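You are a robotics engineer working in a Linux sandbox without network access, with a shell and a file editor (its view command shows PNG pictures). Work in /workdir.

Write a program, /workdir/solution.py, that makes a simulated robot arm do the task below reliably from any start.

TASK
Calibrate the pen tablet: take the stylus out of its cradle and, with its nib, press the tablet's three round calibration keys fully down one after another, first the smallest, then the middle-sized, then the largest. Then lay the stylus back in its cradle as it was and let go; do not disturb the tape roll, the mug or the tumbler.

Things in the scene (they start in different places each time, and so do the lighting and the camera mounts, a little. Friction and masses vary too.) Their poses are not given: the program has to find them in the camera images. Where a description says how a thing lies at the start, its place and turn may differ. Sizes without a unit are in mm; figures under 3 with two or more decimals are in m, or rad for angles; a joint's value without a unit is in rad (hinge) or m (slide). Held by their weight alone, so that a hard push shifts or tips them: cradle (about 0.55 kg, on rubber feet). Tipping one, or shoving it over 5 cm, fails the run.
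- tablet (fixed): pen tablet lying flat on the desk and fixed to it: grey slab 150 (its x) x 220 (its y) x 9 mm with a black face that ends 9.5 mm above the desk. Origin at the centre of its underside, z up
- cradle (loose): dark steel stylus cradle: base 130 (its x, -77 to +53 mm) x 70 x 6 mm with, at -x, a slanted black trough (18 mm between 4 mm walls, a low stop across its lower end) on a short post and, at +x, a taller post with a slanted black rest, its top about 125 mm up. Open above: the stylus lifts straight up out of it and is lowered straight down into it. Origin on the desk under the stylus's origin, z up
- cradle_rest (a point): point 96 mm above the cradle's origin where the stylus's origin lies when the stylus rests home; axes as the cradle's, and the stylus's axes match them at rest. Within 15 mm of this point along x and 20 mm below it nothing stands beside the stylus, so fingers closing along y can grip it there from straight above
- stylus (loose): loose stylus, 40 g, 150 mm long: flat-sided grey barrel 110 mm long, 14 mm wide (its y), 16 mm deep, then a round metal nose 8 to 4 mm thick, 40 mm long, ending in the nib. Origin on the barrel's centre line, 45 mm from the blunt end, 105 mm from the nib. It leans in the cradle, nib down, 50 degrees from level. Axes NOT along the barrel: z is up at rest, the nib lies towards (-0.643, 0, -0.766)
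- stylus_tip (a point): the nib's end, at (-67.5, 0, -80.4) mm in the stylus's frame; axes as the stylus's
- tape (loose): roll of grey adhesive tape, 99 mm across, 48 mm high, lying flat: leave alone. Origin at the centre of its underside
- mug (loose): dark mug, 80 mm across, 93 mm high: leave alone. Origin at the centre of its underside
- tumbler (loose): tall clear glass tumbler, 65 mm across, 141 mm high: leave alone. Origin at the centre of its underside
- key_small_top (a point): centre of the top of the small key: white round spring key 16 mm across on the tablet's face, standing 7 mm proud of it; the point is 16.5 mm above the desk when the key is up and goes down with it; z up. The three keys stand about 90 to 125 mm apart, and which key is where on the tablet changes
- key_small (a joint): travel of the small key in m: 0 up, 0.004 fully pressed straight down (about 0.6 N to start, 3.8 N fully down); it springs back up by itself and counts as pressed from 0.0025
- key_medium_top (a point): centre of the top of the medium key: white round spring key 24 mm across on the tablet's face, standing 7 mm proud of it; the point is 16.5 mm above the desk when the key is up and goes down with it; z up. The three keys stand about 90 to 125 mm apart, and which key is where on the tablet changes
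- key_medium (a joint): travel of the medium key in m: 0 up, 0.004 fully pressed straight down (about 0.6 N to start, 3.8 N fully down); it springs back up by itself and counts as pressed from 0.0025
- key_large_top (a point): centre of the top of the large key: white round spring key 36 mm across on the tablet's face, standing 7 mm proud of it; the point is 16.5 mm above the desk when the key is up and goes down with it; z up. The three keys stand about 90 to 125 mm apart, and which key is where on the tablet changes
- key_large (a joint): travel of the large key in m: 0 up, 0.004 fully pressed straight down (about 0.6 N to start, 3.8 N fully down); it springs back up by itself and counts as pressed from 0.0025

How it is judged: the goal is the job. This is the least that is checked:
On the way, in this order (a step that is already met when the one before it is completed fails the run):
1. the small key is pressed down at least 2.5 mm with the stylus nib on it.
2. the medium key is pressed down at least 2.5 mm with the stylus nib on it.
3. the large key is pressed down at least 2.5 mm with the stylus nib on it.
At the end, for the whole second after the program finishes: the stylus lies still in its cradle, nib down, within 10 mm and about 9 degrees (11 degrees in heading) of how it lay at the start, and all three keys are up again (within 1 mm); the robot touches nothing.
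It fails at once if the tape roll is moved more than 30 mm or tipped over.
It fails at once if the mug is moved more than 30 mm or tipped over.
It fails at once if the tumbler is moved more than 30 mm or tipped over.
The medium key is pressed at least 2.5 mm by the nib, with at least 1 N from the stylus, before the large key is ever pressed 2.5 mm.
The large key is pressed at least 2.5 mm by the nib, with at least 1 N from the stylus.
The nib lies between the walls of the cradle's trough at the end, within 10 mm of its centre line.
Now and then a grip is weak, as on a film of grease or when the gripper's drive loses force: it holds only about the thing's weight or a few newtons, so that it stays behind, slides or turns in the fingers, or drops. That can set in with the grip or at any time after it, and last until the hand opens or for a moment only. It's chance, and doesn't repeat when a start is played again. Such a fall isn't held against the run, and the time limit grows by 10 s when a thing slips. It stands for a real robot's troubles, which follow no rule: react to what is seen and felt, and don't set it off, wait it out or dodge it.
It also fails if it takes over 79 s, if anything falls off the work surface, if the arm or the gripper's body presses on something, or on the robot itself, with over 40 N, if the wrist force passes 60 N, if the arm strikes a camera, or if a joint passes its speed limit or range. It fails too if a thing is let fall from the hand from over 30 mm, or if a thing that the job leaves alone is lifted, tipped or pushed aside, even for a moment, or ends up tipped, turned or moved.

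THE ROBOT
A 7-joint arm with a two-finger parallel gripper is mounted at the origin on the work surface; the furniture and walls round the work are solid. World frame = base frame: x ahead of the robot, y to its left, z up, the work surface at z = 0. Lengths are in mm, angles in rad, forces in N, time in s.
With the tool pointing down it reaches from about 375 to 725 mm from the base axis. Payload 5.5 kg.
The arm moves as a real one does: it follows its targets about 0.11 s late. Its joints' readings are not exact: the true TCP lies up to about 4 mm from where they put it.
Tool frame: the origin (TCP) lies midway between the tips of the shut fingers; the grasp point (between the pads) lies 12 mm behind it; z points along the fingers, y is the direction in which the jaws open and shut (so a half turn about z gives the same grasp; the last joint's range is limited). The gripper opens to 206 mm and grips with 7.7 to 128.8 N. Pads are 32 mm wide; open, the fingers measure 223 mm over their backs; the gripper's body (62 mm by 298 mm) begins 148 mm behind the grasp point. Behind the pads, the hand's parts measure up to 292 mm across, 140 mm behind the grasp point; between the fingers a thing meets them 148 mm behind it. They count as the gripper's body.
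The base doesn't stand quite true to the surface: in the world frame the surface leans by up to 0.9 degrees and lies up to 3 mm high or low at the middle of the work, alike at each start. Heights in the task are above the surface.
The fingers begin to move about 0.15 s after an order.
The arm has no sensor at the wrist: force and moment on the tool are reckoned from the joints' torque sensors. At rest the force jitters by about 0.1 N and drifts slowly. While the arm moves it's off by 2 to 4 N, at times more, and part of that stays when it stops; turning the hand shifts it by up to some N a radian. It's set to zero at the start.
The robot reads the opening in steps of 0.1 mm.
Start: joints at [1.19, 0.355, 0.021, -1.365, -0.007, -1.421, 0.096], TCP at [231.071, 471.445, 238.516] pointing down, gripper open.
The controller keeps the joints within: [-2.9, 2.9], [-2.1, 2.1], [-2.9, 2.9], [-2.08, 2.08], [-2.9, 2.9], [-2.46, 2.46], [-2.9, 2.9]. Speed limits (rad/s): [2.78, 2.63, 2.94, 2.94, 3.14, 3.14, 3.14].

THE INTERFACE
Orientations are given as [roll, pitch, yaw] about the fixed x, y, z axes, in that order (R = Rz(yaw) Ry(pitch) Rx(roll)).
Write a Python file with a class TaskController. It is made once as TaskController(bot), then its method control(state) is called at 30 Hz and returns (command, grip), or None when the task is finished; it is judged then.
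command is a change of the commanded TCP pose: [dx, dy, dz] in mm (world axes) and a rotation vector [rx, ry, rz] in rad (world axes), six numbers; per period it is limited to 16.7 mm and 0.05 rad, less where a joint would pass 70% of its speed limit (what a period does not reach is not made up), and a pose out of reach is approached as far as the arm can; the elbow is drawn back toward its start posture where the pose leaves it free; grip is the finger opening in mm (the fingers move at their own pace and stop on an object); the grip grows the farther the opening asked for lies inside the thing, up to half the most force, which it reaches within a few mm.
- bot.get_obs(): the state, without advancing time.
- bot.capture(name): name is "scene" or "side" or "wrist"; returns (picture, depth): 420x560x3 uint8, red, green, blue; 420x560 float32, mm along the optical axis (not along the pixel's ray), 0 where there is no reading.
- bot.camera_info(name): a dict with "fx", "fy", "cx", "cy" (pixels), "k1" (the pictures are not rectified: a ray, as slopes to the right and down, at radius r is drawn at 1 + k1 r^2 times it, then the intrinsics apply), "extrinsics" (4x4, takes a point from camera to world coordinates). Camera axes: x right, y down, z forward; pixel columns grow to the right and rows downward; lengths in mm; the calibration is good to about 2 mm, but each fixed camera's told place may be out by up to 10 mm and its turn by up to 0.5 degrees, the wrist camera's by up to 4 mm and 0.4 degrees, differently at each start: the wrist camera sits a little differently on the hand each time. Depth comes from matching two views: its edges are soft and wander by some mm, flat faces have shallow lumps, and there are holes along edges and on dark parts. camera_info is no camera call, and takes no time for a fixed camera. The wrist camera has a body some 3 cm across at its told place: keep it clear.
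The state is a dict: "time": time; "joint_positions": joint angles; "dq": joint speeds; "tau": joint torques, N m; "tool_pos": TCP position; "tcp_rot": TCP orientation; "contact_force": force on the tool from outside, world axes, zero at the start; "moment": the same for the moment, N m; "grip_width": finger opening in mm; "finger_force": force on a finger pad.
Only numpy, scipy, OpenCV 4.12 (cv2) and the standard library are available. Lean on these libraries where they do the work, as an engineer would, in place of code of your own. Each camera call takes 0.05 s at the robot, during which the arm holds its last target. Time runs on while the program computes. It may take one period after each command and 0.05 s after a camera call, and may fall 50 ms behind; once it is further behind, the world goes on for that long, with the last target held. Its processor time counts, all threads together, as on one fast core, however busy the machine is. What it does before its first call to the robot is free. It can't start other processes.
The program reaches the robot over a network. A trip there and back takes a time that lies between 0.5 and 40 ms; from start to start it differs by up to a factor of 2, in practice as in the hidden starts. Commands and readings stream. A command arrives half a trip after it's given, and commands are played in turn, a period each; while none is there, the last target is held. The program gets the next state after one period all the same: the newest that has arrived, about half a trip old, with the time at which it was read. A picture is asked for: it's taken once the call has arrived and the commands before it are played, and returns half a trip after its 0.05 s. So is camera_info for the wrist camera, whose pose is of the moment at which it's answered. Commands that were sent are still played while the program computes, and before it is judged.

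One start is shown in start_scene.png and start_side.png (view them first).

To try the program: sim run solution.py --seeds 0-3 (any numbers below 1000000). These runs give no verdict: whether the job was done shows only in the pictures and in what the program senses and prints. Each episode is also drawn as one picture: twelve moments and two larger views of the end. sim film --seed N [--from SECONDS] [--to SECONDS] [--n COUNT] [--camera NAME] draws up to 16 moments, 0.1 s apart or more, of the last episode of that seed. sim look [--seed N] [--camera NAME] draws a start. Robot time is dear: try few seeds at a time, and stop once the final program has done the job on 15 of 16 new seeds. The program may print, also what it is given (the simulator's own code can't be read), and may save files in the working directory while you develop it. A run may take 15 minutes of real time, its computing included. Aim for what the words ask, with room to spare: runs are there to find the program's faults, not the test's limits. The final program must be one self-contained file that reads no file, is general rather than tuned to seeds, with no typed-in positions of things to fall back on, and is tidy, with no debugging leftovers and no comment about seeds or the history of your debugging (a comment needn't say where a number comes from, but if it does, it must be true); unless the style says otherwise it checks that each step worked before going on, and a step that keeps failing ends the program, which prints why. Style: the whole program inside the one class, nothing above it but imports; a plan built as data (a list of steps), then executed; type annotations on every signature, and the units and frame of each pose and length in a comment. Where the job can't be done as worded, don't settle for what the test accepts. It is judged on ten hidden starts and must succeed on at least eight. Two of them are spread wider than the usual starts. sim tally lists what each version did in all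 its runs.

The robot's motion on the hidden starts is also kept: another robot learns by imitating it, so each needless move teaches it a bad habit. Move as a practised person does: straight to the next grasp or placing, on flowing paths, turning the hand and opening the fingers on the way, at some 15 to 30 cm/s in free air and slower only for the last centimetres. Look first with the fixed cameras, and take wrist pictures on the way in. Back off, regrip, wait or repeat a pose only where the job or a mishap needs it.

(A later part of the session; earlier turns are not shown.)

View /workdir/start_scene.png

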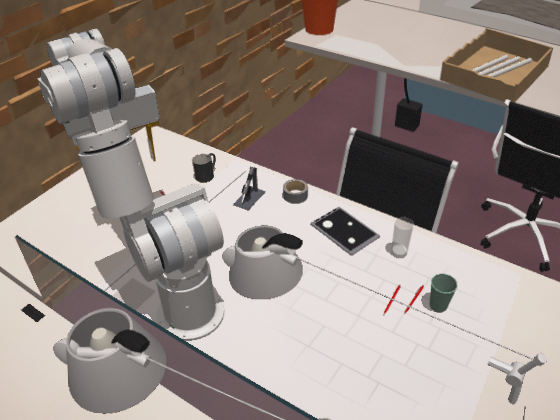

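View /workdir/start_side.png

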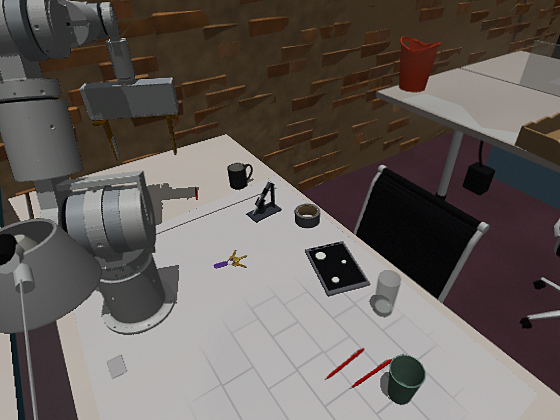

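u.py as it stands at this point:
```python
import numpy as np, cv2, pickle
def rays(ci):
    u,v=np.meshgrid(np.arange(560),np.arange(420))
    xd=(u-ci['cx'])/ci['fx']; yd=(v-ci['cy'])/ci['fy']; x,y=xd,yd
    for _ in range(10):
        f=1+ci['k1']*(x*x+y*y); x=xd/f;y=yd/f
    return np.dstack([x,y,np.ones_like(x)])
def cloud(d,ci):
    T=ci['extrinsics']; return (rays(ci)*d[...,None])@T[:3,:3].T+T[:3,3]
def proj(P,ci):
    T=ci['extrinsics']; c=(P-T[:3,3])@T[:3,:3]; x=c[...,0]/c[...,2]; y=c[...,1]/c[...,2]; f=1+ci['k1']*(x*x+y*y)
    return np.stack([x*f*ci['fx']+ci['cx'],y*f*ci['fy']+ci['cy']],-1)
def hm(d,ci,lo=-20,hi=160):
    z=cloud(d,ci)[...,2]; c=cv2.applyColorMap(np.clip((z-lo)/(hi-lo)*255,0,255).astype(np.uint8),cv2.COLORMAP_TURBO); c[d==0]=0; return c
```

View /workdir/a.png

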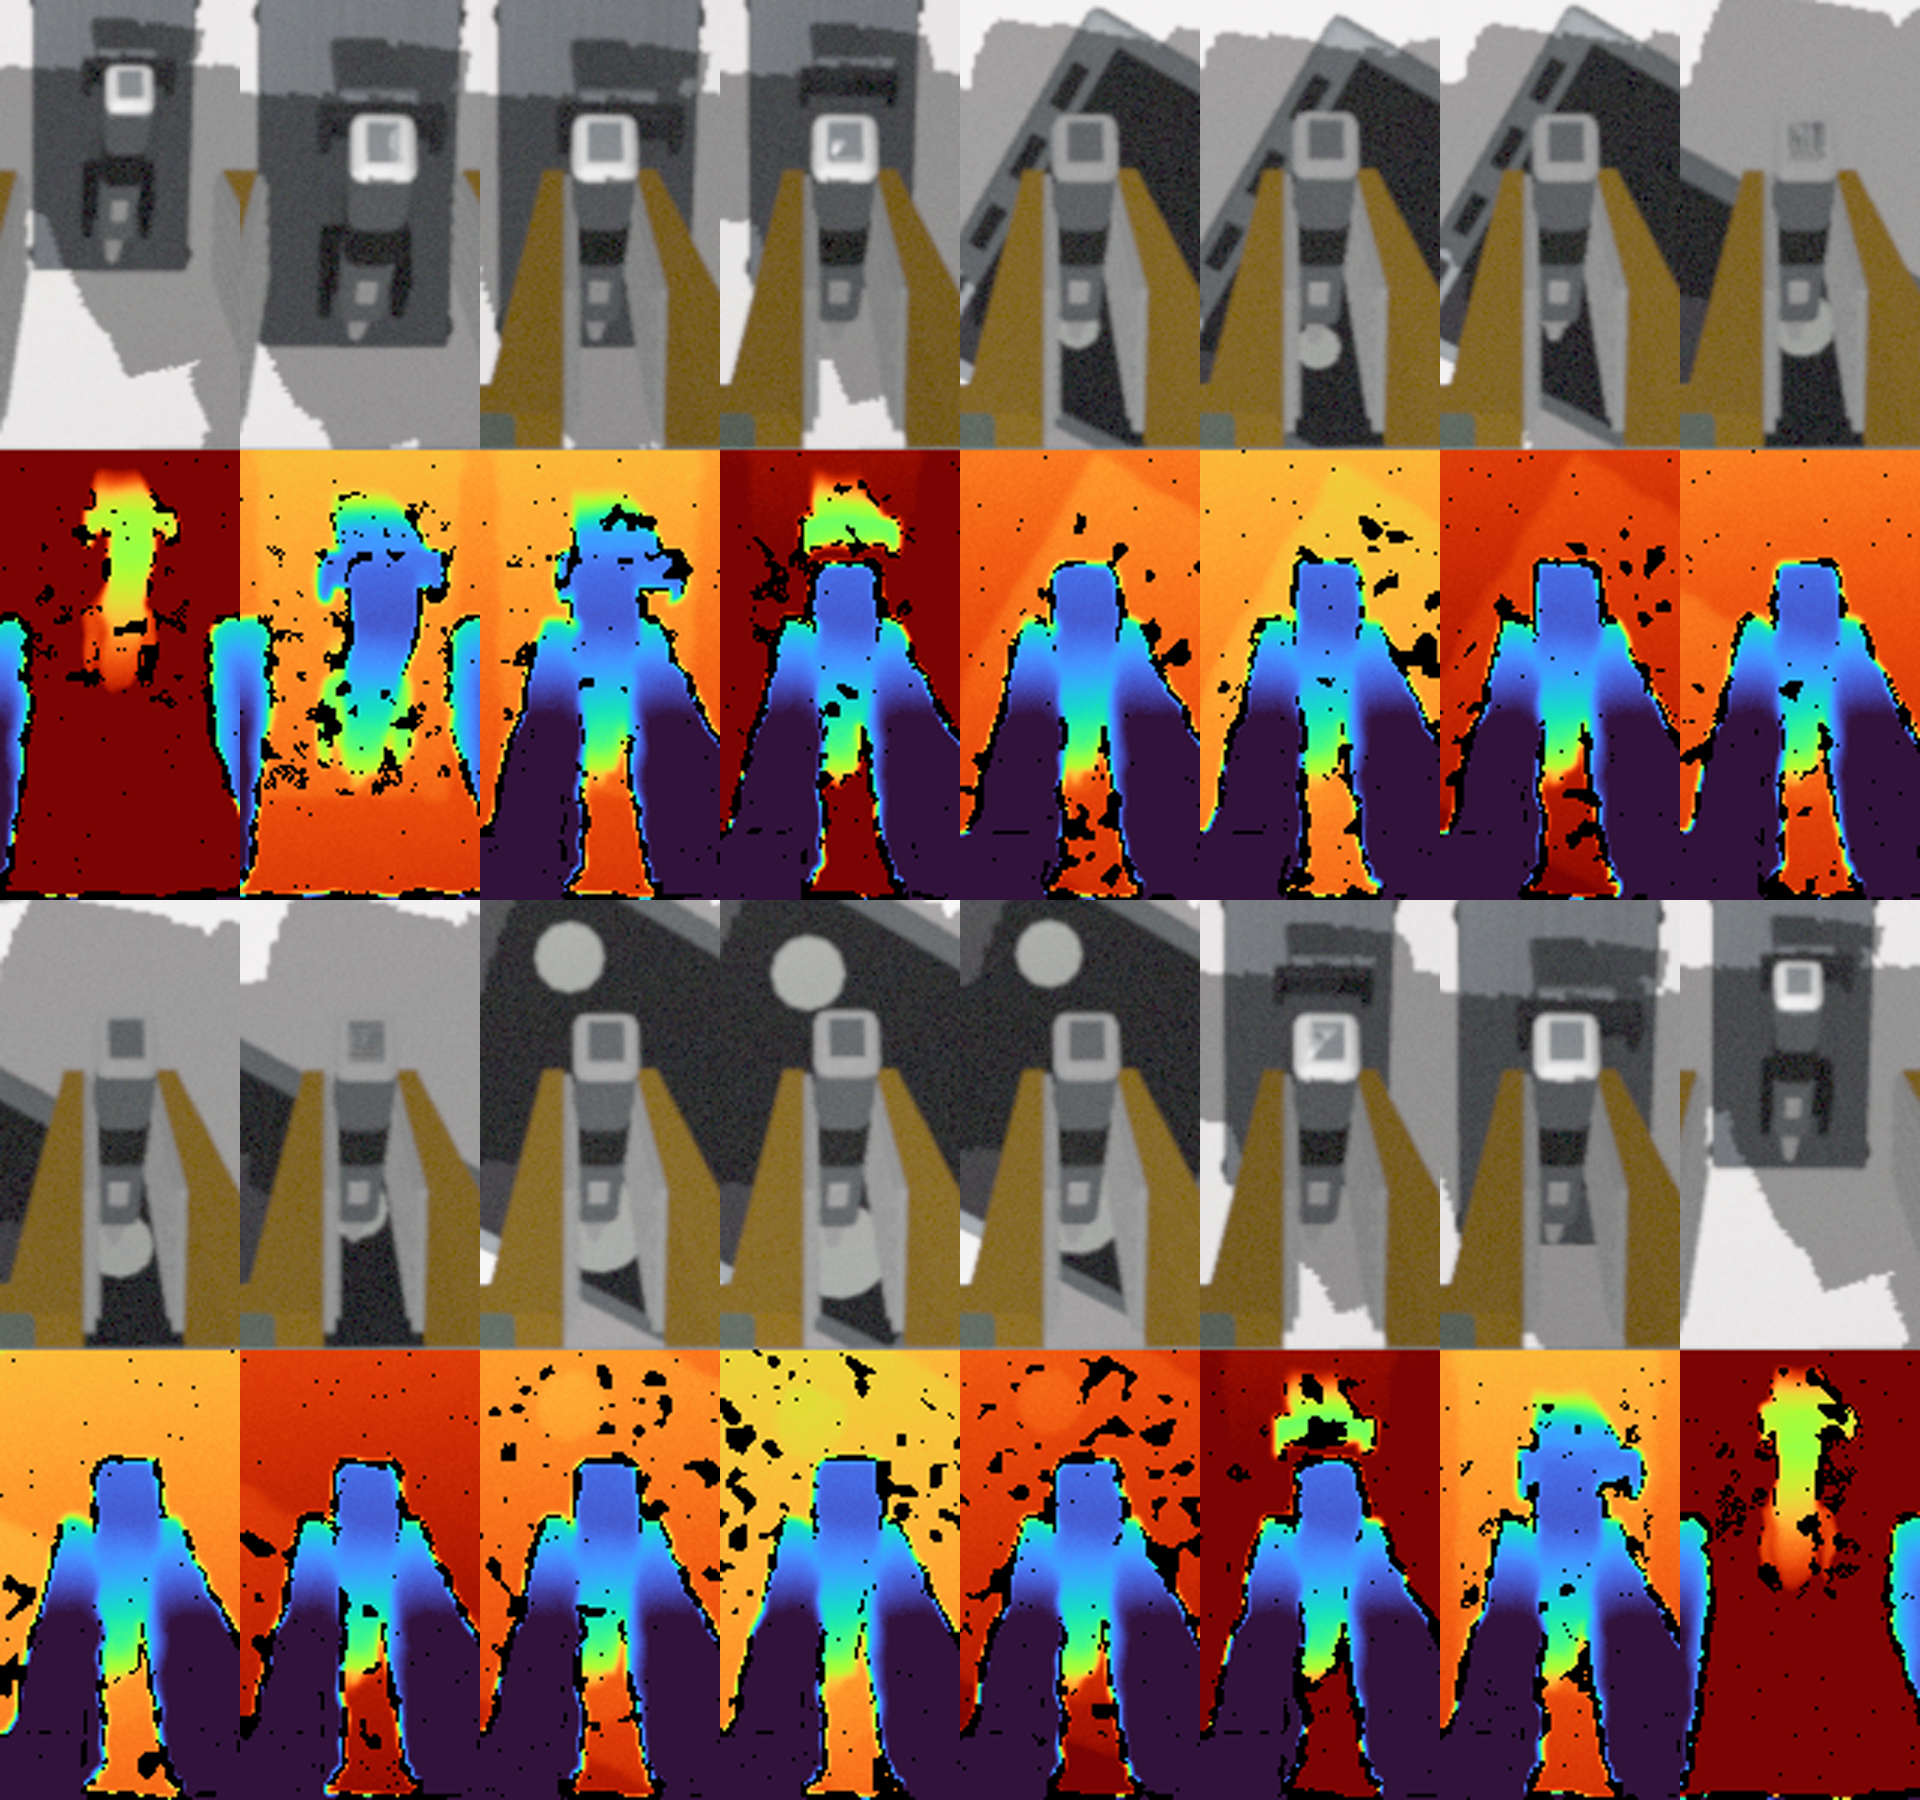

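```bash
cd /workdir; cat > kin.py <<'E'
from u import *
from scipy.spatial.transform import Rotation as Ro
from scipy.optimize import least_squares
import itertools
np.set_printoptions(suppress=True,linewidth=200)
L=[l[0] for f in ('p0','p1') for l in pickle.load(open(f'd/{f}.pkl','rb'))[0][::8]]
q=np.array([s['joint_positions'] for s in L]);p=np.array([s['tool_pos'] for s in L]);R=Ro.from_euler('xyz',[s['tcp_rot'] for s in L])
def fr(sg):
    r=Ro.identity(len(q));o=[]
    for i,a in enumerate('zyzyzyz'): r=r*Ro.from_euler(a,sg[i]*q[:,i:i+1]); o.append(r)
    return o
b=sorted(((lambda E:(E*E[0].inv()).magnitude().max())(fr(sg)[-1].inv()*R),sg) for sg in itertools.product((1,-1),repeat=7))
print(b[:3]); sg=b[0][1]; F=fr(sg); print((F[-1].inv()*R)[0].as_matrix().round(3))
A=np.concatenate([np.tile(np.eye(3)[:,2:],(len(q),1,1))]+[F[i].as_matrix()[:,:,k] for i,k in ((0,[0,1]),(2,[0,1,2]),(4,[0,1,2]),(6,[2]),(3,[0]),(5,[0]))],2).reshape(len(q)*3,-1)
x=np.linalg.lstsq(A,p.ravel(),rcond=None)[0];print(x.round(1),abs(A@x-p.ravel()).max())
log,pics=pickle.load(open('d/p1.pkl','rb'))
cv=np.full((1200,1400,3),(120,90,60),np.uint8)
for k in (3,4,5,6,7,9,11,13):
    n,(im,d),ci,st=pics[k]; P=(cloud(d,ci)-st['tool_pos'])@Ro.from_euler('xyz',st['tcp_rot']).as_matrix()
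    m=(d>0)&(abs(P[...,1]+1)<1.5)
    for a,c in zip(P[m],im[m]): cv2.circle(cv,(int(800+a[0]*8),int(500+a[2]*8)),2,tuple(int(min(255,v*1.6)) for v in c[::-1]),-1)
ax=np.array([-.643,.766]);nn=np.array([-.766,-.643]);o=np.array([0,-13])
cv2.polylines(cv,[np.int32([(o+s*ax+t*nn)*8+[800,500] for s,t in((-45,8),(65,8),(65,4),(105,2),(105,-2),(65,-4),(65,-8),(-45,-8))])],True,(0,0,255))
cv2.imwrite('a.png',cv)
E
python3 kin.py
```

View /workdir/a.png

```text
[(np.float64(1.0891076487048644e-15), (1, 1, 1, -1, 1, -1, 1)), (np.float64(0.5588146869581707), (1, 1, -1, -1, 1, -1, 1)), (np.float64(0.6128123146804246), (1, 1, 1, 1, -1, -1, -1))]
[[-1. -0.  0.]
 [ 0. -1. -0.]
 [ 0. -0.  1.]]
[333.    0.   99.8  -0.  -82.7 458.3   0.  -63.8 365.4 469.2  -0.    0. ] 6.821210263296962e-13
```

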